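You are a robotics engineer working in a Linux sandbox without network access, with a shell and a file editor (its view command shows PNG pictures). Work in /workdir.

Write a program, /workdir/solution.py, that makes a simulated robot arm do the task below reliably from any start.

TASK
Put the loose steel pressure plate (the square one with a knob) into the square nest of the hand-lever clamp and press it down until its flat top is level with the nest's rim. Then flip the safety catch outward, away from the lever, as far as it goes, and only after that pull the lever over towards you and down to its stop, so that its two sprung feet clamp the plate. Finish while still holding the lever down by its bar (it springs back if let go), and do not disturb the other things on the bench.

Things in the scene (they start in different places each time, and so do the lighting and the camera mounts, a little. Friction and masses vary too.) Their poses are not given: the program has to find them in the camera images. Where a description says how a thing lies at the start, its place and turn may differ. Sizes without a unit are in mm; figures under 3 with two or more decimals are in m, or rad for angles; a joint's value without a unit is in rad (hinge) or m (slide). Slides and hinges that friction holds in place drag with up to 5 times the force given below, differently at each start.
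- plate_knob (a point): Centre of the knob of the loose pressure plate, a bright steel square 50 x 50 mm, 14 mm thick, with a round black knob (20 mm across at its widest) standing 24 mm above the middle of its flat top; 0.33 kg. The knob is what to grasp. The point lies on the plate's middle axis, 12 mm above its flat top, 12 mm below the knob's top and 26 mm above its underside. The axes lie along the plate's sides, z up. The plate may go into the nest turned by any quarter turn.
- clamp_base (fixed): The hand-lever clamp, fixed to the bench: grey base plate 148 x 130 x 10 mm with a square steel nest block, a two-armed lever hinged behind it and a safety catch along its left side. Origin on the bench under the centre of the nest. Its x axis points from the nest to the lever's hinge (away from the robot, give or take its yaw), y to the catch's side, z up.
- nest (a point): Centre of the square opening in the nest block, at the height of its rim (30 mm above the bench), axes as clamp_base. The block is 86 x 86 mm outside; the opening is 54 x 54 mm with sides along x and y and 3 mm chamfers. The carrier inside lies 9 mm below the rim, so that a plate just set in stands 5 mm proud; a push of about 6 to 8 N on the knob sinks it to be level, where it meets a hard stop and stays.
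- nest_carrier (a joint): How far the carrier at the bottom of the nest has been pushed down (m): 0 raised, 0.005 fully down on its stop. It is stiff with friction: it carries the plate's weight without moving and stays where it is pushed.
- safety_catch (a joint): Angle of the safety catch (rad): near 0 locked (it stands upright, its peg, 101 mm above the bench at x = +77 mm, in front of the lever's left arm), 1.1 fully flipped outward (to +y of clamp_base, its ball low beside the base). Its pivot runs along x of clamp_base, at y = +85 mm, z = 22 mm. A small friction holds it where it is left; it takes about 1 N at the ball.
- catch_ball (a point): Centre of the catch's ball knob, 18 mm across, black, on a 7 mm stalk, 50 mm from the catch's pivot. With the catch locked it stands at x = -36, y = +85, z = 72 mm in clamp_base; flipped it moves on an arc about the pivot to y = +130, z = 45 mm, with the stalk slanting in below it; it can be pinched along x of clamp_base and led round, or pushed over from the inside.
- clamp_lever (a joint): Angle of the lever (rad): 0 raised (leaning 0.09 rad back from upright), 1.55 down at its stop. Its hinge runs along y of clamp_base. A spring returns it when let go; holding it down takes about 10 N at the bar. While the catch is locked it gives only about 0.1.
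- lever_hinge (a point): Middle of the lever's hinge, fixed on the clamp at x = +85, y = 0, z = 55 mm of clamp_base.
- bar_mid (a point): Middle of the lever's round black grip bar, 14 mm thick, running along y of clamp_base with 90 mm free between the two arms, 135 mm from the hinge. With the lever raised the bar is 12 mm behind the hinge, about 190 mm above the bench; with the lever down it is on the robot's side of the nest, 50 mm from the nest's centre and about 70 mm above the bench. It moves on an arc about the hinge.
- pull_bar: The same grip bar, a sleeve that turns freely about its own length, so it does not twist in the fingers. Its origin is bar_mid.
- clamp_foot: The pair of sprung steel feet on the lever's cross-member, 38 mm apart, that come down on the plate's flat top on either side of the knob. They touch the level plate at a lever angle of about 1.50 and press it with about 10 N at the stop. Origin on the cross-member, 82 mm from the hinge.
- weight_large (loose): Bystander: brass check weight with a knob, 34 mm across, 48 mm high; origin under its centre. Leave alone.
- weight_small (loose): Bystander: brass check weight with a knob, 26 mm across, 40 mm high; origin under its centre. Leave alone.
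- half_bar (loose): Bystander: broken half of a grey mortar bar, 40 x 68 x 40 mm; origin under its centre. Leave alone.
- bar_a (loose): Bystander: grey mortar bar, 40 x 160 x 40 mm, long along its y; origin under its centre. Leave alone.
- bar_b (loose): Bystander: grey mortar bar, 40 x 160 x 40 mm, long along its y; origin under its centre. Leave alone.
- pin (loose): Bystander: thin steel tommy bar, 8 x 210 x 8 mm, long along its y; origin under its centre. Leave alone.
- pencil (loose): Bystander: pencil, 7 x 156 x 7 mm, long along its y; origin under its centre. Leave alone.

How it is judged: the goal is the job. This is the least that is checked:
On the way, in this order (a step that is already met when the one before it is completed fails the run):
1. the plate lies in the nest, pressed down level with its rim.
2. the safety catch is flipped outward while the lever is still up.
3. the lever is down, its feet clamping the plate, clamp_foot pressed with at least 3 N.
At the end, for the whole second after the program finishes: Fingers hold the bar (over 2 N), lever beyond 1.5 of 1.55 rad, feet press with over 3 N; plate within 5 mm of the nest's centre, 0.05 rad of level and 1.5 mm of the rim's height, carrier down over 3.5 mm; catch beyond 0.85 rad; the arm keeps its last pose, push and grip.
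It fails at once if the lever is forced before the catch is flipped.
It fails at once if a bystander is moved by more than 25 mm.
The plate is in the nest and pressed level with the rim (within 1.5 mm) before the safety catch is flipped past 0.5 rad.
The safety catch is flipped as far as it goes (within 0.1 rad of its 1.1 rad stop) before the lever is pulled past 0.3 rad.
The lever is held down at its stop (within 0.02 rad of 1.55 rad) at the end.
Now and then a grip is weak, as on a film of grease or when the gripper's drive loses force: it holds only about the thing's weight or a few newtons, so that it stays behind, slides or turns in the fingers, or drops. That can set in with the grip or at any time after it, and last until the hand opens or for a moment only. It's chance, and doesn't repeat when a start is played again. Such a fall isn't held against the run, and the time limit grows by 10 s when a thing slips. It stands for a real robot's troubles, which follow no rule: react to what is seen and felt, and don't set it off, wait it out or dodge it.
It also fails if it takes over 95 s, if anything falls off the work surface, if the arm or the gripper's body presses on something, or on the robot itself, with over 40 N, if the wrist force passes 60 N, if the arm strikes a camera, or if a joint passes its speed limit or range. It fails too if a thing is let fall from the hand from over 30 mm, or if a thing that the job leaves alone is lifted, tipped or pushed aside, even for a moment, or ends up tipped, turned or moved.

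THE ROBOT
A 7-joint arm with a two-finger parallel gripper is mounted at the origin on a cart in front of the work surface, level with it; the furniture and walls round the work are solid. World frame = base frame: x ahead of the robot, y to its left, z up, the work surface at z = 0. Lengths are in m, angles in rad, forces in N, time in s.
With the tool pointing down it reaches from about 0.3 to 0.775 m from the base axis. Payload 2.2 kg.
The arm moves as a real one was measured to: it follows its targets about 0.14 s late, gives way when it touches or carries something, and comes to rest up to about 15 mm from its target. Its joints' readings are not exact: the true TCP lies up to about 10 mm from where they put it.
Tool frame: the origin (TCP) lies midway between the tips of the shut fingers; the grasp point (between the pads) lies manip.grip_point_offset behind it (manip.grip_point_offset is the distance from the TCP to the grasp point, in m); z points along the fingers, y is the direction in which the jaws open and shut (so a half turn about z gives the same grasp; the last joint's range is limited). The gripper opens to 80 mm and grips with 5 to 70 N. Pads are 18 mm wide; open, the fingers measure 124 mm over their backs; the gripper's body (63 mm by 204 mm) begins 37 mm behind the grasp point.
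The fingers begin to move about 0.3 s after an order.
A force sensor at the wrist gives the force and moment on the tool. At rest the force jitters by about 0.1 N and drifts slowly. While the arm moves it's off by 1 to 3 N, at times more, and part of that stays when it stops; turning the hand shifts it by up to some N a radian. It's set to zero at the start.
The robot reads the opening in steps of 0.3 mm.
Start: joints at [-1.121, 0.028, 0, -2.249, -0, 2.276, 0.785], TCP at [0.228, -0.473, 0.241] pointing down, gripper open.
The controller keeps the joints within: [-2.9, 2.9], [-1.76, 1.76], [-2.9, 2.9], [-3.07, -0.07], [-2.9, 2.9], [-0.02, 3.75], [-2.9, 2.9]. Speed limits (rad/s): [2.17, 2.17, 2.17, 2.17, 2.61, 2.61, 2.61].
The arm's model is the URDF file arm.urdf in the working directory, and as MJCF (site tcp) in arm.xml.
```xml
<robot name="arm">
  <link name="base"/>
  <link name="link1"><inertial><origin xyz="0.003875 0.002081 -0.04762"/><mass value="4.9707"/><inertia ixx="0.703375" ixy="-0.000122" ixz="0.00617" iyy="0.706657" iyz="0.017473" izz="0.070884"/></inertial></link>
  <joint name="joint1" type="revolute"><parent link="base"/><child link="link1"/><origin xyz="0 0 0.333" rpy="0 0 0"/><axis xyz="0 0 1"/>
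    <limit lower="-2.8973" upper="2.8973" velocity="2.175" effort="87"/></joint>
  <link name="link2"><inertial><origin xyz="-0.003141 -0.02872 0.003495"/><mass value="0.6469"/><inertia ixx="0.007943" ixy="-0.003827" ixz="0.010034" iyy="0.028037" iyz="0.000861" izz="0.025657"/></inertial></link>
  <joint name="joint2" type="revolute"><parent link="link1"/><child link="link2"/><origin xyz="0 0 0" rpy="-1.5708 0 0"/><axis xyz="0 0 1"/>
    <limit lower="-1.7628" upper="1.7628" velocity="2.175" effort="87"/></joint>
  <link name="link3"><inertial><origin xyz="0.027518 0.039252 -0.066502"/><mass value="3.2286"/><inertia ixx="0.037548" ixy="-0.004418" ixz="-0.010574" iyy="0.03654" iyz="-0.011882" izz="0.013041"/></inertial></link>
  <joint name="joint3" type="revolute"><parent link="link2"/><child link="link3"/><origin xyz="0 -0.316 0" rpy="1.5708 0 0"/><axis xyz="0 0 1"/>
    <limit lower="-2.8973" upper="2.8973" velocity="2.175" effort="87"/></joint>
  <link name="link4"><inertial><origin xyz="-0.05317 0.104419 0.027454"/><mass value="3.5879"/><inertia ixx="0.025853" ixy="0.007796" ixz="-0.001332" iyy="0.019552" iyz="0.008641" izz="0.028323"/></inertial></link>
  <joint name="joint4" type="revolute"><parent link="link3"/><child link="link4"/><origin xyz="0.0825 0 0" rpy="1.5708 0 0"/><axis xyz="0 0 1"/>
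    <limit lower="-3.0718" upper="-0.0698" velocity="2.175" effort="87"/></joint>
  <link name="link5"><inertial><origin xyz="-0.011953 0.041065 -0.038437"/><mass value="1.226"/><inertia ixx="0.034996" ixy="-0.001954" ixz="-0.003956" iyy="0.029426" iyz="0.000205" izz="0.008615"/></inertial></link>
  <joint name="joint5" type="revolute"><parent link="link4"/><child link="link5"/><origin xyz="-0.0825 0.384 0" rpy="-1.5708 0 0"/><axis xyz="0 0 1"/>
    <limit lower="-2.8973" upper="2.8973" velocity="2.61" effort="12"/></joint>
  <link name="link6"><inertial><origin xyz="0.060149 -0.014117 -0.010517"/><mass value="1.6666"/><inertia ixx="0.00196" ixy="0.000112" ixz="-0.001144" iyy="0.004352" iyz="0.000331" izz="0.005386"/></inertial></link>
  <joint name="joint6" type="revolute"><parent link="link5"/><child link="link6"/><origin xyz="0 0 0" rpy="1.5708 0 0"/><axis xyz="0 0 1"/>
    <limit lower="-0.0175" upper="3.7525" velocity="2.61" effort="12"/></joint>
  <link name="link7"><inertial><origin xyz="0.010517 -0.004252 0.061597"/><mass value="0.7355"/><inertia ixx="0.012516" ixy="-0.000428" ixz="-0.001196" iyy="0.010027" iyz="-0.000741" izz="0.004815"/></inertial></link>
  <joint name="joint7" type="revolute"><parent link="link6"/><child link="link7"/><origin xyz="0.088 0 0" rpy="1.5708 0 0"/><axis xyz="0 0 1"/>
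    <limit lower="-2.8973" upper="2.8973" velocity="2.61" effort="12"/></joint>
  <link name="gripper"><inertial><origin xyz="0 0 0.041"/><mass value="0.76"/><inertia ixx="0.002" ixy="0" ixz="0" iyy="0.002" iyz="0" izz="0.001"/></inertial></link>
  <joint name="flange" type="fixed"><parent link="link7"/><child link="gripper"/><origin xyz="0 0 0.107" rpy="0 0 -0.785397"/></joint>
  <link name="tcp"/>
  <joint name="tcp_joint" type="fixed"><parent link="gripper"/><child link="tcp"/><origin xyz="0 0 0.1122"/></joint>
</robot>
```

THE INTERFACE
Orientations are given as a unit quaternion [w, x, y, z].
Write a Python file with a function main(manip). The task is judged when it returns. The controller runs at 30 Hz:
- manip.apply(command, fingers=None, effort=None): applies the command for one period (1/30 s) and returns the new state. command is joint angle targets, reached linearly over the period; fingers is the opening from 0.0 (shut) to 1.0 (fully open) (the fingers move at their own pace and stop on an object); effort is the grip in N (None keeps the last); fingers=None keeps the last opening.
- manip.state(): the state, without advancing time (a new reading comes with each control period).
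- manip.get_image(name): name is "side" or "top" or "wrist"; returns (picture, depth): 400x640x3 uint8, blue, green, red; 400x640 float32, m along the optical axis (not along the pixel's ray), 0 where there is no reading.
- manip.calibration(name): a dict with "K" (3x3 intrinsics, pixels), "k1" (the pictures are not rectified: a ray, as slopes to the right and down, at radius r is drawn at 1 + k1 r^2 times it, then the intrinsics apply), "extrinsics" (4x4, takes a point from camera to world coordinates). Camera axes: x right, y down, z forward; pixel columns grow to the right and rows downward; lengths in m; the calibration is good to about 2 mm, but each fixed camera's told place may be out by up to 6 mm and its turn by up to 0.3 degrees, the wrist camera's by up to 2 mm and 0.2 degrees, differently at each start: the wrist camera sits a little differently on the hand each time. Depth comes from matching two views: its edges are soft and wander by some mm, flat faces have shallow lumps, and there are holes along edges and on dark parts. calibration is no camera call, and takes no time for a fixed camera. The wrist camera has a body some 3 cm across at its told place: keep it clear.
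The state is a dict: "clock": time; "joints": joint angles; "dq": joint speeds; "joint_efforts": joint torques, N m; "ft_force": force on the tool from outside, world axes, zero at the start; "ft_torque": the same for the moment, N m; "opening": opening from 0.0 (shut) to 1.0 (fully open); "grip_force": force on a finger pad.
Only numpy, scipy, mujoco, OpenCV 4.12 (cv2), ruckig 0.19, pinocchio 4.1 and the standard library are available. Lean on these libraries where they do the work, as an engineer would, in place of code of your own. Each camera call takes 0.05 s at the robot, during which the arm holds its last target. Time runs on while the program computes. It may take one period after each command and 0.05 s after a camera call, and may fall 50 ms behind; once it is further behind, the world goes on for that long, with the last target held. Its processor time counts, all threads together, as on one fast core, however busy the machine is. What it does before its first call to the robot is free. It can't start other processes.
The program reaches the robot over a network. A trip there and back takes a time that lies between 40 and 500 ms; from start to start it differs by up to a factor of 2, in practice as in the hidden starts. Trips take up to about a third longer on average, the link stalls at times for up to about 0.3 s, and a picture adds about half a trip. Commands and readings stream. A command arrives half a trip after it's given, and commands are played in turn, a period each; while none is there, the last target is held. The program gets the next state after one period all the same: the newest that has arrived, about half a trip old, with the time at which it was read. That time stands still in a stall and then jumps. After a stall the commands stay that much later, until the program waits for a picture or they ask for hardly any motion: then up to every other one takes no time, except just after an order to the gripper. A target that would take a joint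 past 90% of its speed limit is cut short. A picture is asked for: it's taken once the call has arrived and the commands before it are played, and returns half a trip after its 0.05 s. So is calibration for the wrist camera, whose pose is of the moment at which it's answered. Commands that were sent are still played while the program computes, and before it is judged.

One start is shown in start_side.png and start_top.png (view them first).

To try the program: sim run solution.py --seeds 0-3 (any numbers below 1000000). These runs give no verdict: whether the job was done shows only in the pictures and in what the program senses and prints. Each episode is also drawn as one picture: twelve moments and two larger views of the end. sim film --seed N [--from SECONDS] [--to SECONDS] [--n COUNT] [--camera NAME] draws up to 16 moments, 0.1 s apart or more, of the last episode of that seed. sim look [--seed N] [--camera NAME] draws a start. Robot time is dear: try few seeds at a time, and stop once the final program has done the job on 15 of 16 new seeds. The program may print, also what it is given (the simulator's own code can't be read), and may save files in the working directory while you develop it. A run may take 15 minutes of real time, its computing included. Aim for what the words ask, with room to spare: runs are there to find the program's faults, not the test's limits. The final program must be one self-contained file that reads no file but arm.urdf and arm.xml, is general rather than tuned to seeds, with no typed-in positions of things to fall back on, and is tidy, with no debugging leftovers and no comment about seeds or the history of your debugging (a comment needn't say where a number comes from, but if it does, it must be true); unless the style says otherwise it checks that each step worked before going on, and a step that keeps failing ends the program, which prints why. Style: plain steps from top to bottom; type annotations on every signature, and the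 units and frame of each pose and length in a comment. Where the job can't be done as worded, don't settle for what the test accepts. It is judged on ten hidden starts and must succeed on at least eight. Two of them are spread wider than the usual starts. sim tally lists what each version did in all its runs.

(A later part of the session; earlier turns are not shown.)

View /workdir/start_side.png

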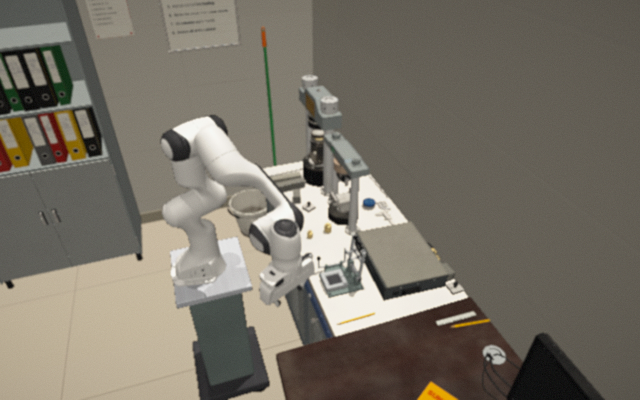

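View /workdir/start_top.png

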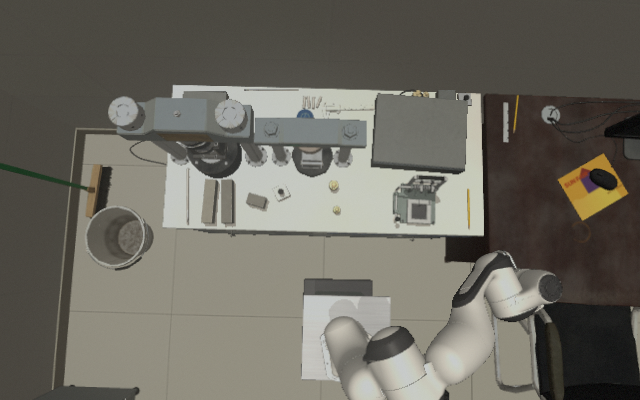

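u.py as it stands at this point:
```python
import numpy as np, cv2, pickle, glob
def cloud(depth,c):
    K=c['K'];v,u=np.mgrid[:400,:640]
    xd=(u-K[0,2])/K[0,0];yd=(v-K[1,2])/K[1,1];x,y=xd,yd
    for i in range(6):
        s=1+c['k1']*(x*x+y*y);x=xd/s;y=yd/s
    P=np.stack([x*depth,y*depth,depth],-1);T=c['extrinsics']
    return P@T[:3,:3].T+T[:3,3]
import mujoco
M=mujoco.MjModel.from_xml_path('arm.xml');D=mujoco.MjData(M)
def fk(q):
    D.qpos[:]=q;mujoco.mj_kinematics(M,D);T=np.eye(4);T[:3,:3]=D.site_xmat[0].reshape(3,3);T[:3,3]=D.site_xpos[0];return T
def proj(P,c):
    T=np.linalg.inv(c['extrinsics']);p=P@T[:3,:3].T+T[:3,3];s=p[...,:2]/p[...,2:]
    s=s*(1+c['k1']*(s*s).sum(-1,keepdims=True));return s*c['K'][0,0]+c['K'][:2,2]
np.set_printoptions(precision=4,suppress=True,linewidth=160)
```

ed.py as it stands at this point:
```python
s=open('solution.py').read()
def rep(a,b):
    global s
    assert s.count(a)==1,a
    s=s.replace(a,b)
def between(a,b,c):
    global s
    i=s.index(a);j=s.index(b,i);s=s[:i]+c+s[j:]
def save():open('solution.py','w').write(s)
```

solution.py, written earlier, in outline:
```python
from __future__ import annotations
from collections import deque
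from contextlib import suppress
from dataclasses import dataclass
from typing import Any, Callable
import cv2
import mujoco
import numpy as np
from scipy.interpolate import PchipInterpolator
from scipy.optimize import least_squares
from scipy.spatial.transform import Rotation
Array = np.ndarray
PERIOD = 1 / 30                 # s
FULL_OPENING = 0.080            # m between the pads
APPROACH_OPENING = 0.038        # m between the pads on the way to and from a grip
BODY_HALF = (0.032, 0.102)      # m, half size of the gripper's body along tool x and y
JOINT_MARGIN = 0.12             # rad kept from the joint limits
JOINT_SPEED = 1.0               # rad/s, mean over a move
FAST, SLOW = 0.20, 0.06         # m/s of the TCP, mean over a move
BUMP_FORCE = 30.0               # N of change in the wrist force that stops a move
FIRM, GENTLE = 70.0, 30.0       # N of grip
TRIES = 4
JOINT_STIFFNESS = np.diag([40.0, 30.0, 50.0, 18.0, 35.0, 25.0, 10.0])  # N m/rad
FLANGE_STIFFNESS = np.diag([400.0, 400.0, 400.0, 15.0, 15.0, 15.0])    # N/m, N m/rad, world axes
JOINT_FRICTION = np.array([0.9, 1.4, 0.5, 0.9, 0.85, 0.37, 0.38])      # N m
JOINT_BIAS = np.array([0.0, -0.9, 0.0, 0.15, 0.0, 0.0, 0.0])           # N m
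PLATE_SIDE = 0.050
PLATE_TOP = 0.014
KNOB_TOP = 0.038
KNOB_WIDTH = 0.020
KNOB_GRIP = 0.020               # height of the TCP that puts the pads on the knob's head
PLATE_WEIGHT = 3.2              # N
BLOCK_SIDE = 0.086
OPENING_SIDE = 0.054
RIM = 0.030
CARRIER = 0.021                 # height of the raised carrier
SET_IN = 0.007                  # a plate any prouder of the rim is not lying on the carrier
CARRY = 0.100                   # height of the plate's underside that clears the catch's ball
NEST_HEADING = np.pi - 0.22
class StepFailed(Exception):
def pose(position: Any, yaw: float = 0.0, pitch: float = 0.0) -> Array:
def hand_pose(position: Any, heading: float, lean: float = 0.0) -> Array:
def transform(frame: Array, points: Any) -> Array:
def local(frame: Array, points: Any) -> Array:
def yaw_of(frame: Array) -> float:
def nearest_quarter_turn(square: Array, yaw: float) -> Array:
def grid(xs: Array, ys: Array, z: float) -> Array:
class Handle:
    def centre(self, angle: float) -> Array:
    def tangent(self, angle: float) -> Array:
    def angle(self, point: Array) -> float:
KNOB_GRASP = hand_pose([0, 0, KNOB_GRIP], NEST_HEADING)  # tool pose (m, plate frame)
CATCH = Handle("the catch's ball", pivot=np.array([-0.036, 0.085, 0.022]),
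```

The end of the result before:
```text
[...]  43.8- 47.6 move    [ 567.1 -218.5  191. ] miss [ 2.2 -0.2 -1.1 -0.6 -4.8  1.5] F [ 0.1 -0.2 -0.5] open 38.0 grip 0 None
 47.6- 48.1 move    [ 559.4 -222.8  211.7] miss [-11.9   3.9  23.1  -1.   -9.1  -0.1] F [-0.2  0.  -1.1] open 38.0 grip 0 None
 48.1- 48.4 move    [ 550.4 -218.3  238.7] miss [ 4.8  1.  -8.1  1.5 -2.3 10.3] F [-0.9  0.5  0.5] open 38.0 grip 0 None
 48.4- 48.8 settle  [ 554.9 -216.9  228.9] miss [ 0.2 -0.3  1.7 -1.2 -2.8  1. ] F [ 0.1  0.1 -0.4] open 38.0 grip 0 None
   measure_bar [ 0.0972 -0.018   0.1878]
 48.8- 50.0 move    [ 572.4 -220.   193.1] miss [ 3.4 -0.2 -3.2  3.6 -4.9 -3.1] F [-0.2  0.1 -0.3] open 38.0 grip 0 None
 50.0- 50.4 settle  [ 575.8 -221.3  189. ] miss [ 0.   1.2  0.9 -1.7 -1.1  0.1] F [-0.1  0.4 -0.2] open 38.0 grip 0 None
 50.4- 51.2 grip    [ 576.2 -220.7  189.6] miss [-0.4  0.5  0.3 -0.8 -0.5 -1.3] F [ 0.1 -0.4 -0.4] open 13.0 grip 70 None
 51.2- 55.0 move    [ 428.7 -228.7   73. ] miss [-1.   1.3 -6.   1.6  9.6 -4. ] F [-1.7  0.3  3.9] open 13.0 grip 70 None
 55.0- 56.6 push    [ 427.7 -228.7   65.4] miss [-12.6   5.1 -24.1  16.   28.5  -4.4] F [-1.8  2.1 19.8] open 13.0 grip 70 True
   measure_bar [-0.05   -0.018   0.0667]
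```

```bash
cd /workdir; cat > chk.py <<'E'
from u import *
from solution import *
import sys
for s in sys.argv[1:]:
    I=pickle.load(open(f'd/s{s}.pkl','rb'))['ims'];V=[View(i['im'],i['d'],i['c']) for i in (I[0],I[1],I[-1])];C=measure_clamp(V[1],spot_clamp(V[0]))
    dz=-local(rim_plane(V[2],C),transform(C,[-.03,0,RIM]))[2];b=measure_bar(V[2],C@pose([0,0,dz]))
    plan=V[0].plan(REACH);span=np.arange(-7,8)*CELL;g=np.linalg.norm(grid(span,span,0.),axis=-1)>.01
    sc=match(plan,cv2.GaussianBlur(g.astype('f4'),(0,0),.8))*(1-cv2.blur(plan,(3,3))/(cv2.blur(plan,(15,15))+1))
    K=[k for k in spot_knobs(V[0]) if np.linalg.norm(local(C,k)[:2])>.13]
    print(s,C[:2,3],round(yaw_of(C),2),K[0][:2],'dz',dz.round(4),'lever',round(LEVER.angle(b),3),'knob scores',np.array([sc[np.linalg.norm((REACH-k)[...,:2],axis=-1)<.012].max() for k in K[:2]]))
E
python chk.py 0 1 3 4 5; sed -n '/^class Arm/,$p' solution.py; awk 'length>110' solution.py
```

```text
0 [ 0.4592 -0.305 ] -0.28 [0.4685 0.3498] dz -0.0006 lever 1.561 knob scores [0.6906 0.4834]
1 [ 0.4925 -0.1601] 0.28 [0.4747 0.1551] dz -0.0003 lever 1.563 knob scores [0.7121 0.433 ]
3 [ 0.4761 -0.2065] 0.06 [0.4955 0.1517] dz -0.0007 lever 1.563 knob scores [0.7362 0.4127]
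4 [ 0.4717 -0.1826] -0.24 [0.4553 0.1692] dz -0.0 lever 1.562 knob scores [0.6945 0.4513]
5 [ 0.4717 -0.0797] -0.11 [0.4444 0.2031] dz -0.0002 lever 1.555 knob scores [0.6692 0.4364]
class Arm:
    """The arm, with a trim on its joint targets that makes up for friction and load."""

    def __init__(self, manip: Any) -> None:
        self.model = mujoco.MjModel.from_xml_path("arm.xml")
        self.data = mujoco.MjData(self.model)
        self.low, self.high = self.model.jnt_range.T       # rad
        self.manip = manip
        self.state = manip.state()
        self.wanted = np.array(self.state["joints"])       # rad
        self.target = self.wanted                          # rad, as sent: wanted plus trim
        self.sag = np.zeros(7)                             # rad, the learnt part of the trim
        self.recent = deque([self.wanted], maxlen=20)      # rad, the last wanted joints
        self.held_width = 0.0                              # m, 0 with an empty hand
        self.held_weight = 0.0                             # N
        self.force_zero = np.zeros(3)                      # N, world axes

    def forward(self, joints: Array) -> Array:
        """Tool pose (m, world) at joint angles (rad)."""
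        self.data.qpos[:] = joints
        mujoco.mj_kinematics(self.model, self.data)
        tool = np.eye(4)
        tool[:3, :3] = self.data.site("tcp").xmat.reshape(3, 3)
        tool[:3, 3] = self.data.site("tcp").xpos
        return tool

    def miss(self, joints: Array, goal: Array) -> Array:
        """Shift (m) and turn (rad), world axes, from the tool at these joints to a goal pose."""
        tool = self.forward(joints)
        turn = Rotation.from_matrix(goal[:3, :3] @ tool[:3, :3].T).as_rotvec()
        return np.concatenate([goal[:3, 3] - tool[:3, 3], turn])

    def inverse(self, goal: Array, start: Array, unroll: bool) -> Array:
        """Joints (rad) for a tool pose (m, world).

        Of the many, it takes those nearest to start or, with unroll, those that roll the
        upper arm and the forearm least.
        """
        def residuals(joints: Array) -> Array:
            posture = joints[[2, 4]] if unroll else joints - start
            return np.append(self.miss(joints, goal) * [1, 1, 1, 0.3, 0.3, 0.3], 0.002 * posture)

        low, high = self.low + JOINT_MARGIN, self.high - JOINT_MARGIN
        joints = least_squares(residuals, np.clip(start, low, high), bounds=(low, high), max_nfev=40).x
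        if np.linalg.norm(residuals(joints)[:6]) > 0.002:
            raise StepFailed(f"the arm cannot reach {np.round(goal[:3, 3], 3)}")
        return joints

    def nudge(self, joints: Array, goal: Array) -> Array:
        """Joints (rad) moved by one Newton step towards a tool pose (m, world) close by."""
        return joints + np.linalg.lstsq(self.jacobians(joints)[0], self.miss(joints, goal), rcond=1e-3)[0]

    def jacobians(self, joints: Array) -> tuple[Array, Array]:
        """Jacobians (m and rad per rad, world axes) of the TCP and the flange at joints (rad)."""
        self.forward(joints)
        mujoco.mj_comPos(self.model, self.data)
        tcp, flange = np.zeros((2, 6, 7))
        mujoco.mj_jacSite(self.model, self.data, tcp[:3], tcp[3:], self.model.site("tcp").id)
        mujoco.mj_jacBody(self.model, self.data, flange[:3], flange[3:], self.model.body("gripper").id)
        return tcp, flange

    def tool(self) -> Array:
        """Tool pose (m, world) as last read."""
        return self.forward(self.state["joints"])

    def force(self) -> Array:
        """Force on the tool (N, world axes) as last read, counted from the last tare."""
        return self.state["ft_force"] - self.force_zero

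    def tare(self) -> None:
        """Take the present force as zero: the sensor's offset shifts as the hand turns."""
        self.force_zero = np.array(self.state["ft_force"])

    def report(self, text: str) -> None:
        """Print a line with the time (s)."""
        print(f"{self.state['clock']:5.1f} s: {text}")

    def look(self, camera: str = "wrist") -> View:
        """Take a picture."""
        picture, depth = self.manip.get_image(camera)
        return View(picture, depth, self.manip.calibration(camera))

    def tick(self, joints: Array, free: bool) -> None:
        """Ask for joint angles (rad) for one period. The trim learns only while moving freely."""
        self.wanted = joints
        self.recent.append(joints)
        if free and abs(self.state["dq"]).max() < 0.3:
            # The readings lag by an uncertain time: compare with the nearest recent target.
            errors = np.array(self.recent) - self.state["joints"]
            self.sag += 0.8 * PERIOD * np.clip(errors[np.linalg.norm(errors, axis=1).argmin()], -0.02, 0.02)
        tcp, flange = self.jacobians(joints)
        # A little less than the whole friction is made up for, so that the arm does not hunt.
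        friction = 0.9 * JOINT_FRICTION * np.tanh((joints - self.state["joints"]) / 0.0015)
        torque = friction + JOINT_BIAS + self.held_weight * tcp[2]
        trim = self.sag + np.linalg.solve(JOINT_STIFFNESS + flange.T @ FLANGE_STIFFNESS @ flange, torque)
        self.target = np.clip(joints + trim, self.low + 0.04, self.high - 0.04)
        self.state = self.manip.apply(self.target)
        if self.state["opening"] * FULL_OPENING < 0.4 * self.held_width:
            self.held_width = self.held_weight = 0.0
            raise StepFailed("it slipped out of the fingers")

    def wait(self, seconds: float) -> None:
        """Keep the targets as they are."""
        for _ in range(round(seconds / PERIOD)):
            self.tick(self.wanted, free=False)

    def settle(self, tolerance: float = 0.001) -> None:
        """Wait, for 1.5 s at most, until the TCP rests within a tolerance (m) of its goal."""
        goal = self.forward(self.wanted)
        for _ in range(45):
            self.tick(self.wanted, free=True)
            miss = self.miss(self.state["joints"], goal) * [1, 1, 1, 0.04, 0.04, 0.04]
            if np.linalg.norm(miss) < tolerance and abs(self.state["dq"]).max() < 0.02:
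                return

    def move(self, *goals: Array, speed: float = FAST, free: bool = True) -> None:
        """Move smoothly through tool poses (m, world) at a mean speed (m/s), freely or in contact."""
        joints, places, times = [self.wanted], [self.forward(self.wanted)[:3, 3]], [0.0]
        for goal in goals:
            joints.append(self.inverse(goal, joints[-1], unroll=free))
            places.append(goal[:3, 3])
            times.append(times[-1] + max(np.linalg.norm(places[-1] - places[-2]) / speed,
                                         abs(joints[-1] - joints[-2]).max() / JOINT_SPEED, 0.01))
        path = PchipInterpolator(times, np.hstack([joints, places]))
        force_before = self.force()
        phases = np.linspace(0, np.pi, round((times[-1] + 0.3) / PERIOD))[1:]
        for point in path(times[-1] * (1 - np.cos(phases)) / 2):
            goal = self.forward(point[:7])
            goal[:3, 3] = point[7:]
            self.tick(self.nudge(point[:7], goal), free)
            if np.linalg.norm(self.force() - force_before) > BUMP_FORCE:
                self.ease_to(self.recent[0], len(self.recent) * PERIOD)
                raise StepFailed("the hand ran into something")

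    def push(self, direction: Array, force: float, limit: Array) -> bool:
        """Build up a force (N) along a unit direction (world), giving way to the sides.

        Returns False if the TCP passes the limit point (m, world) or the force is not reached.
        """
        goal = self.forward(self.wanted)
        steady = 0
        for _ in range(150):
            clock = self.state["clock"]
            self.tick(self.nudge(self.wanted, goal), free=False)
            if self.state["clock"] == clock:  # the link has stalled
                continue
            if (self.tool()[:3, 3] - limit) @ direction > 0:
                return False
            lacking = force * direction + self.force()
            steady = steady + 1 if lacking @ direction < 0.1 * force else 0
            if steady == 4:
                return True
            velocity = 0.002 * lacking  # m/s, world
            goal[:3, 3] += PERIOD * velocity / max(1.0, np.linalg.norm(velocity) / 0.03)
        return False

    def ease_to(self, joints: Array, seconds: float) -> None:
        """Ramp the targets to joint angles (rad) close by."""
        for between in np.linspace(self.wanted, joints, round(seconds / PERIOD)):
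            self.tick(between, free=False)

    def fingers(self, width: float, effort: float | None = None) -> None:
        """Order the fingers to a width (m), with an effort (N)."""
        self.held_width = self.held_weight = 0.0
        self.state = self.manip.apply(self.target, fingers=width / FULL_OPENING, effort=effort)

    def is_firm(self, effort: float) -> bool:
        """Whether the pads press with about the effort (N) that was ordered."""
        return self.state["grip_force"] > 0.7 * effort

    def grip(self, width: float, effort: float, weight: float = 0.0) -> None:
        """Shut the fingers with an effort (N) on a thing of known width (m) and weight (N)."""
        for _ in range(2):
            self.fingers(0.0, effort)
            self.wait(0.5)
            for _ in range(8):
                self.wait(0.1)
                if self.is_firm(effort):
                    break
            self.wait(0.1)
            gap, squeeze = self.state["opening"] * FULL_OPENING, self.state["grip_force"]
            if abs(gap - width) < 0.005 and self.is_firm(effort):
                self.held_width, self.held_weight = width, weight
                return
            self.report(f"poor grip, {gap * 1000:.0f} mm wide with {squeeze:.0f} N")
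            self.fingers(APPROACH_OPENING)
            self.wait(0.7)
        raise StepFailed("the fingers get no firm hold")

    def release(self, pause: float = 0.0) -> None:
        """Stop pushing and open the fingers, after a pause (s) for the arm to come to rest."""
        self.held_width = self.held_weight = 0.0
        self.wait(pause)
        self.ease_to(self.state["joints"], 0.4)
        self.fingers(APPROACH_OPENING, FIRM)
        self.wait(0.5)

    def withdraw(self, distance: float) -> None:
        """Draw the hand straight back along its fingers by a distance (m)."""
        self.move(self.forward(self.wanted) @ pose([0, 0, -distance]))


# ---------------------------------------------------------------- the plate

def survey(arm: Arm) -> tuple[Array, Array, Array]:
    """From above: the rough clamp pose, the rough knob and points on tall things (m, world)."""
    view = arm.look("top")
    clamp = spot_clamp(view)
    knobs = [spot for spot in spot_knobs(view) if np.linalg.norm(local(clamp, spot)[:2]) > 0.13]
    if not knobs:
        raise StepFailed("the plate's knob is not to be seen")
    return clamp, knobs[0], view.points[(view.points[:, 2] > 0.07) & (view.points[:, 2] < 0.25)]


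def locate_clamp(arm: Arm, rough: Array) -> Array:
    """Look at the nest from close by and return the clamp's pose (m, world)."""
    arm.fingers(FULL_OPENING)
    route = [rough @ hand_pose([-0.01, 0, 0.14], NEST_HEADING)]
    if np.linalg.norm(arm.tool()[:3, 3] - route[0][:3, 3]) > 0.1:
        # The hand turns round above the lever's height, the way that the last joint allows.
        route[:0] = [rough @ hand_pose([-0.13, -0.08, 0.23], 0.6),
                     rough @ hand_pose([-0.05, -0.02, 0.20], NEST_HEADING - 0.6)]
    arm.move(*route)
    arm.settle(0.005)
    return measure_clamp(arm.look(), rough)


def beside_clamp(clamp: Array, place: Array, height: float) -> Array:
    """Tool pose (m, world) between the nest and a place (m, world) that is clear of the lever."""
    x, y, _ = local(clamp, place)
    share = 0.14 / max(abs(y), 0.20)
    return clamp @ hand_pose([min(share * x, 0.025), share * y, height], NEST_HEADING)


def locate_plate(arm: Arm, clamp: Array, near: Array) -> Array | None:
    """Look round a place (m, world) for the plate: its pose (m, world), or None if in the nest."""
    arm.fingers(FULL_OPENING)
    over_clamp = np.linalg.norm(local(clamp, near)[:2]) < 0.2
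    heading = yaw_of(clamp) + NEST_HEADING if over_clamp else np.pi
    for height in (0.18, 0.27):  # m, world; the gripper's body is then higher than the lever
        here = arm.forward(arm.wanted)
        arm.move(pose([0, 0, height - here[2, 3]]) @ here, hand_pose([*near[:2], height], heading),
                 speed=1.3 * FAST)
        arm.settle(0.005)
        view = arm.look()
        for knob in spot_knobs(view):
            with suppress(StepFailed):
                over_nest = np.linalg.norm(local(clamp, knob)[:2]) < 0.012
                if over_nest and measure_proudness(view, clamp) < SET_IN:
                    return None
                plate = measure_plate(view, knob)
                if np.linalg.norm(local(plate, knob) - [0, 0, KNOB_TOP]) < 0.014:
                    return plate
    raise StepFailed("the plate is not to be seen with its knob up")


def choose_grasp(plate: Array, tall: Array) -> Array:
    """Tool pose (m, world) on the knob, at the quarter turn that is clearest of tall points."""
    best_score, best = -np.inf, None
    for quarter in range(4):
        grasp = plate @ hand_pose([0, 0, KNOB_GRIP], NEST_HEADING + quarter * np.pi / 2)
        turn = yaw_of(grasp) % (2 * np.pi) - np.pi  # rad from having the camera nearest the robot
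        outside = np.maximum(abs(local(grasp, tall)[:, :2]) - BODY_HALF, 0)
        score = np.linalg.norm(outside, axis=1).min(initial=0.03) - 0.01 * abs(turn + 0.1)
        if -1.4 < turn < 0.9 and score > best_score:
            best_score, best = score, grasp
    if best is None or plate[2, 2] < np.cos(0.8):
        raise StepFailed("the plate lies too steeply to be grasped")
    return best


def pick_plate(arm: Arm, plate: Array, tall: Array) -> Array:
    """Grip the knob of the plate (pose, world) and return the tool pose (m, world) of the grip."""
    grasp = choose_grasp(plate, tall)
    arm.fingers(APPROACH_OPENING)
    arm.move(grasp @ pose([0, 0, -0.055]))
    arm.settle(0.005)
    plate = measure_plate(arm.look(), transform(plate, [0, 0, KNOB_TOP]))
    grasp = nearest_quarter_turn(plate, yaw_of(grasp) - NEST_HEADING) @ KNOB_GRASP
    arm.move(grasp, speed=SLOW)
    arm.settle()
    arm.grip(KNOB_WIDTH, FIRM, PLATE_WEIGHT)
    return grasp


def plate_in_hand(view: View, tool: Array) -> Array:
    """Tool pose (m, plate frame) from a wrist picture and the tool's pose (m, world)."""
    plate = measure_plate(view, transform(tool, [0, 0, KNOB_GRIP - KNOB_TOP]))
    return np.linalg.inv(nearest_quarter_turn(plate, yaw_of(tool) - NEST_HEADING)) @ tool


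def lower_into_nest(arm: Arm, clamp: Array) -> None:
    """Lower the held plate onto the carrier of the clamp (pose in m, world)."""
    held = KNOB_GRASP  # tool pose (m, plate frame)
    for _ in range(3):
        arm.move(clamp @ pose([0, 0, RIM + 0.010]) @ held, speed=1.5 * SLOW)
        arm.settle(0.003)
        view = arm.look()
        held = plate_in_hand(view, arm.tool())
        if Rotation.from_matrix(held[:3, :3] @ KNOB_GRASP[:3, :3].T).magnitude() > 0.13:
            raise StepFailed("the plate turned in the fingers")
        # With plate and nest taken from one picture, the camera's mounting error drops out.
        seated = remeasure_clamp(view, clamp) @ pose([0, 0, CARRIER]) @ held  # tool pose (m, world)
        arm.move(pose([0, 0, RIM - CARRIER + 0.003]) @ seated, speed=SLOW / 3)
        arm.settle()
        arm.tare()
        arm.move(seated, speed=SLOW / 3)
        arm.push(-clamp[:3, 2], 8.0, transform(seated, [0, 0, -0.001]))
        if local(seated, arm.tool()[:3, 3])[2] > -0.003:
            return
        arm.report("the plate caught on the rim")
    raise StepFailed("the plate does not go into the nest")


def carry_to_nest(arm: Arm, clamp: Array, grasp: Array) -> None:
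    """Take the plate from a tool pose to the clamp (poses in m, world), or else put it back."""
    height = CARRY + KNOB_GRIP  # m, of the TCP in the clamp frame
    lifted = pose([0, 0, height - local(clamp, grasp[:3, 3])[2]]) @ grasp  # tool poses (m, world)
    beside = beside_clamp(clamp, grasp[:3, 3], height)
    over_nest = clamp @ pose([0, 0, CARRY]) @ KNOB_GRASP
    way_back = [lifted]
    try:
        arm.move(lifted, speed=2 * SLOW)
        if not arm.is_firm(FIRM):
            raise StepFailed("the grip has gone weak")
        arm.move(beside, over_nest)
        way_back = [over_nest, beside, lifted]
        lower_into_nest(arm, clamp)
    except StepFailed:
        if arm.held_width:
            arm.move(*way_back)
            arm.move(grasp, speed=1.5 * SLOW, free=False)
        raise


def place_plate(arm: Arm, clamp: Array, last_seen: Array, tall: Array) -> None:
    """Fetch the plate and set it in the nest, keeping hold of it.

    The clamp's pose, the tall points and last_seen are in m, world; last_seen is kept up to
    date, so that a further try knows where to look.
    """
    plate = locate_plate(arm, clamp, last_seen)
    if plate is None:
        return
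    try:
        carry_to_nest(arm, clamp, pick_plate(arm, plate, tall))
    except StepFailed:
        last_seen[:] = arm.tool()[:3, 3]
        arm.release(pause=0.4)
        arm.withdraw(0.04)
        raise


def press_plate(arm: Arm, clamp: Array) -> None:
    """Press the plate in the clamp (pose in m, world), harder each time, until it is seen level."""
    try:
        if not arm.held_width:
            arm.fingers(APPROACH_OPENING)
            arm.move(clamp @ pose([0, 0, CARRIER + 0.04]) @ KNOB_GRASP)
            arm.move(clamp @ pose([0, 0, CARRIER - 0.001]) @ KNOB_GRASP, speed=SLOW)
            arm.settle()
            arm.tare()
            arm.grip(KNOB_WIDTH, FIRM)
        for force in (20.0, 35.0, 48.0):  # N
            arm.push(-clamp[:3, 2], force, transform(clamp, [0, 0, RIM - 0.008]))
            if not 0.0007 < measure_proudness(arm.look(), clamp) < SET_IN:
                break
    finally:
        arm.release()
        arm.withdraw(0.08)
    arm.settle(0.005)
    proud = measure_proudness(arm.look(), clamp)
    if proud > 0.001:
        raise StepFailed(f"the plate stands {proud * 1000:.1f} mm proud of the rim")
    arm.report(f"the plate is level with the rim to {proud * 1000:.1f} mm")


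def seat_plate(arm: Arm, clamp: Array, last_seen: Array, tall: Array) -> None:
    """Set the plate in the nest and press it level (arguments as for place_plate)."""
    place_plate(arm, clamp, last_seen, tall)
    press_plate(arm, clamp)


# ---------------------------------------------------------------- the catch and the lever

def on_handle(arm: Arm, clamp: Array, handle: Handle, centre: Array) -> Array:
    """Tool pose (m, world) that pinches a handle at its centre (m, clamp frame) along clamp x."""
    lean = np.interp(handle.angle(centre), [0, handle.stop], handle.leans)
    return clamp @ hand_pose(centre, np.pi / 2, lean) @ pose([0, 0, arm.manip.grip_point_offset])


def swing(arm: Arm, clamp: Array, handle: Handle, start: float, end: float) -> None:
    """Lead the held handle of the clamp (pose, world) along its arc between two angles (rad)."""
    ideal = on_handle(arm, clamp, handle, handle.centre(start))
    offset = pose(arm.forward(arm.wanted)[:3, 3] - ideal[:3, 3])  # m, world
    arc = [offset @ on_handle(arm, clamp, handle, handle.centre(angle))
           for angle in np.linspace(start, end, 11)[1:]]
    arm.move(*arc, speed=SLOW, free=False)


def flip_catch(arm: Arm, clamp: Array) -> None:
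    """Pinch the catch's ball, lead it outward and press it on its stop (clamp pose in m, world)."""
    arm.move(on_handle(arm, clamp, CATCH, CATCH.centre(0.0) + [-0.005, 0.01, 0.06]))
    arm.settle(0.005)
    view = arm.look()
    clamp = remeasure_clamp(view, clamp)
    ball = measure_ball(view, clamp)            # m, clamp frame
    grasp = on_handle(arm, clamp, CATCH, ball)  # tool pose (m, world)
    try:
        arm.move(grasp @ pose([0, 0, -0.025]), grasp, speed=SLOW)
        arm.settle(0.0015)
        arm.tare()
        arm.grip(CATCH.width, GENTLE)
        swing(arm, clamp, CATCH, CATCH.angle(ball), CATCH.stop)
        outward = clamp[:3, :3] @ CATCH.tangent(CATCH.stop)
        arm.push(outward, 11.0, arm.forward(arm.wanted)[:3, 3] + 0.005 * outward)
    finally:
        arm.release()
        arm.withdraw(0.05)
    arm.settle(0.005)
    angle = CATCH.angle(measure_ball(arm.look(), clamp))
    if angle < CATCH.stop - 0.06:
        raise StepFailed(f"the catch is only at {angle:.2f} rad")
    arm.report(f"the catch is at {angle:.2f} rad")


def pull_lever(arm: Arm, clamp: Array) -> None:
    """Grip the bar, pull the lever over and keep it on its stop (clamp pose in m, world)."""
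    route = [on_handle(arm, clamp, LEVER, LEVER.centre(0.0)) @ pose([0, 0, -0.045])]  # m, world
    x, y, z = local(clamp, arm.forward(arm.wanted)[:3, 3])  # m, clamp frame
    if z < 0.20:
        route.insert(0, clamp @ hand_pose([min(x, -0.02), 0.8 * y, 0.20], np.pi / 2))
    arm.move(*route)
    arm.settle(0.005)
    view = arm.look()
    clamp = remeasure_clamp(view, clamp)
    bar = measure_bar(view, clamp)  # m, clamp frame
    try:
        arm.move(on_handle(arm, clamp, LEVER, bar), speed=SLOW)
        arm.settle(0.0015)
        arm.tare()
        arm.grip(LEVER.width, FIRM)
        swing(arm, clamp, LEVER, LEVER.angle(bar), LEVER.stop)
        down = clamp[:3, :3] @ LEVER.tangent(LEVER.stop)
        if not arm.push(down, 21.0, arm.forward(arm.wanted)[:3, 3] + 0.009 * down):
            raise StepFailed("the bar slides in the fingers")
        angle = LEVER.angle(measure_bar(arm.look(), clamp))
        arm.wait(0.2)
        force = -arm.force() @ down
        if not (force > 15.0 and angle > LEVER.stop - 0.03 and arm.is_firm(FIRM)):
            raise StepFailed(f"the lever is at {angle:.2f} rad, held down with {force:.0f} N "
                             f"by a grip of {arm.state['grip_force']:.0f} N")
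    except StepFailed:
        return_lever(arm, clamp)
        raise
    arm.report(f"the lever is at {angle:.2f} rad, held down with {force:.0f} N")


def return_lever(arm: Arm, clamp: Array) -> None:
    """Let the lever ride back up in the open hand, and draw away (clamp pose in m, world).

    A bar that slips goes in behind the pads, so the hand has to leave along the lever's arc.
    """
    arm.release()
    grip_point = local(clamp, transform(arm.tool(), [0, 0, -arm.manip.grip_point_offset]))
    swing(arm, clamp, LEVER, LEVER.angle(grip_point), 0.05)
    arm.withdraw(0.05)


# ---------------------------------------------------------------- the job

def attempt(step: Callable[..., Any], arm: Arm, *arguments: Array) -> Any:
    """Run a step until it works, TRIES times at most."""
    name = step.__name__.replace("_", " ")
    for _ in range(TRIES):
        try:
            return step(arm, *arguments)
        except StepFailed as reason:
            arm.report(f"{name}: {reason}")
    raise StepFailed(f"'{name}' failed {TRIES} times")


def main(manip: Any) -> None:
    """Do the job. Poses and points are in m, in the world frame."""
    cv2.setNumThreads(1)
    arm = Arm(manip)
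    try:
        rough_clamp, knob, tall = attempt(survey, arm)
        clamp = attempt(locate_clamp, arm, rough_clamp)
        attempt(seat_plate, arm, clamp, knob, tall)
        attempt(flip_catch, arm, clamp)
        attempt(pull_lever, arm, clamp)
    except StepFailed as reason:
        arm.report(f"giving up, because {reason}")
```

```bash
cd /workdir; python - <<'E'
from ed import *
rep('''        """Take a picture."""''','''        """Take a picture, and the readings that go with it."""''')
rep('''        return View(picture, depth, self.manip.calibration(camera))
''','''        calibration = self.manip.calibration(camera)
        self.state = self.manip.state()
        return View(picture, depth, calibration)
''')
rep('''            self.sag += 0.8 * PERIOD * np.clip(errors[np.linalg.norm(errors, axis=1).argmin()], -0.02, 0.02)
''','''            error = errors[np.linalg.norm(errors, axis=1).argmin()]
            self.sag += 0.8 * PERIOD * np.clip(error, -0.02, 0.02)
''')
rep('''0.14], NEST_HEADING)]
''','''0.14], NEST_HEADING)]  # tool poses (m, world)
''')
rep('''    x, y, _ = local(clamp, place)
    share = 0.14 / max(abs(y), 0.20)
''','''    x, y, _ = local(clamp, place)     # m, clamp frame, as is height
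    share = 0.14 / max(abs(y), 0.20)  # of the way to the place
''')
rep('"""Grip the knob of the plate (pose, world) and return the tool pose (m, world) of the grip."""','"""Grip the knob, clear of the tall points, and return the tool pose (all in m, world)."""')
rep('of the clamp (pose, world) along its arc between two angles (rad)."""','along its arc between two angles (rad; clamp pose in m, world)."""')
save()
E
cat > fault2.py <<'E'

_mp=measure_proudness;_n=[0]
_c=[0]
def measure_proudness(v,c):
    _c[0]+=1;r=_mp(v,c);return .004 if _c[0]<3 else r
_tk=Arm.tick;_k=[0]
def _tick(s,j,free):
    if s.held_width==CATCH.width:
        _k[0]+=1
        if _k[0]==12:s.manip.apply(s.target,fingers=.4)
    _tk(s,j,free)
Arm.tick=_tick
E
sh go 5 fault2.py; grep -E 'push|ball|proud' d/s5.txt
```

```text
seed 5: ran (54.99 s, 0.11 s of it while the program computed)
  peaks : {'wrist_N': 42.43, 'joint_speed': 0.57}
  printed:
     24.4 s: the plate is level with the rim to 0.1 mm
     34.1 s: flip catch: the catch is only at 0.23 rad
     43.1 s: the catch is at 1.09 rad
     53.6 s: the lever is at 1.57 rad, held down with 19 N
seed 5 drawn, picture: /workdir/pics/film_20_5.png
1 run
 17.4- 17.6 push    [471.  -80.   46.3] miss [ 0.1 -0.1 -4.1 -0.9 -1.2  1.8] F [-0.1 -0.  -0.2] open 18.0 grip 70 False
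 17.6- 18.9 push    [473.  -80.3  39.8] miss [ -8.7   1.4 -22.2   1.6  14.5   1.8] F [-6.5  1.3 18.8] open 18.0 grip 70 True
   measure_proudness 0.004
 19.1- 19.9 push    [473.1 -80.3  39.4] miss [-17.5   3.  -36.9   6.2  42.    1.6] F [-8.1  1.3 32.5] open 18.0 grip 70 True
   measure_proudness 0.004
 20.2- 21.6 push    [473.2 -80.3  39. ] miss [-32.1   5.3 -64.7  13.6  87.2   1.5] F [-6.2  1.3 43.8] open 18.0 grip 70 True
   measure_proudness 0.0002033002439185085
   measure_proudness 9.108009214210731e-05
   measure_ball [-0.0365  0.0857  0.072 ]
 30.5- 31.6 push    [460.7  61.3  36.8] miss [ -3.4   3.9 -12.   -1.2   9.   -2. ] F [-0.9 -1.8  7.3] open 32.0 grip 3 False
   measure_ball [-0.0368  0.0961  0.0703]
   measure_ball [-0.0361  0.0951  0.0708]
 38.8- 40.6 push    [454.8  56.9  36.8] miss [ -4.3   5.9 -10.5  -0.8   8.8   2.4] F [-3.9 -3.8 10.1] open 16.6 grip 30 True
   measure_ball [-0.0366  0.1294  0.0452]
 51.4- 53.2 push    [421.4 -91.   62.5] miss [-11.    2.6 -22.2   7.6  32.5  -1.6] F [-0.   0.3 19.1] open 13.0 grip 70 True
```

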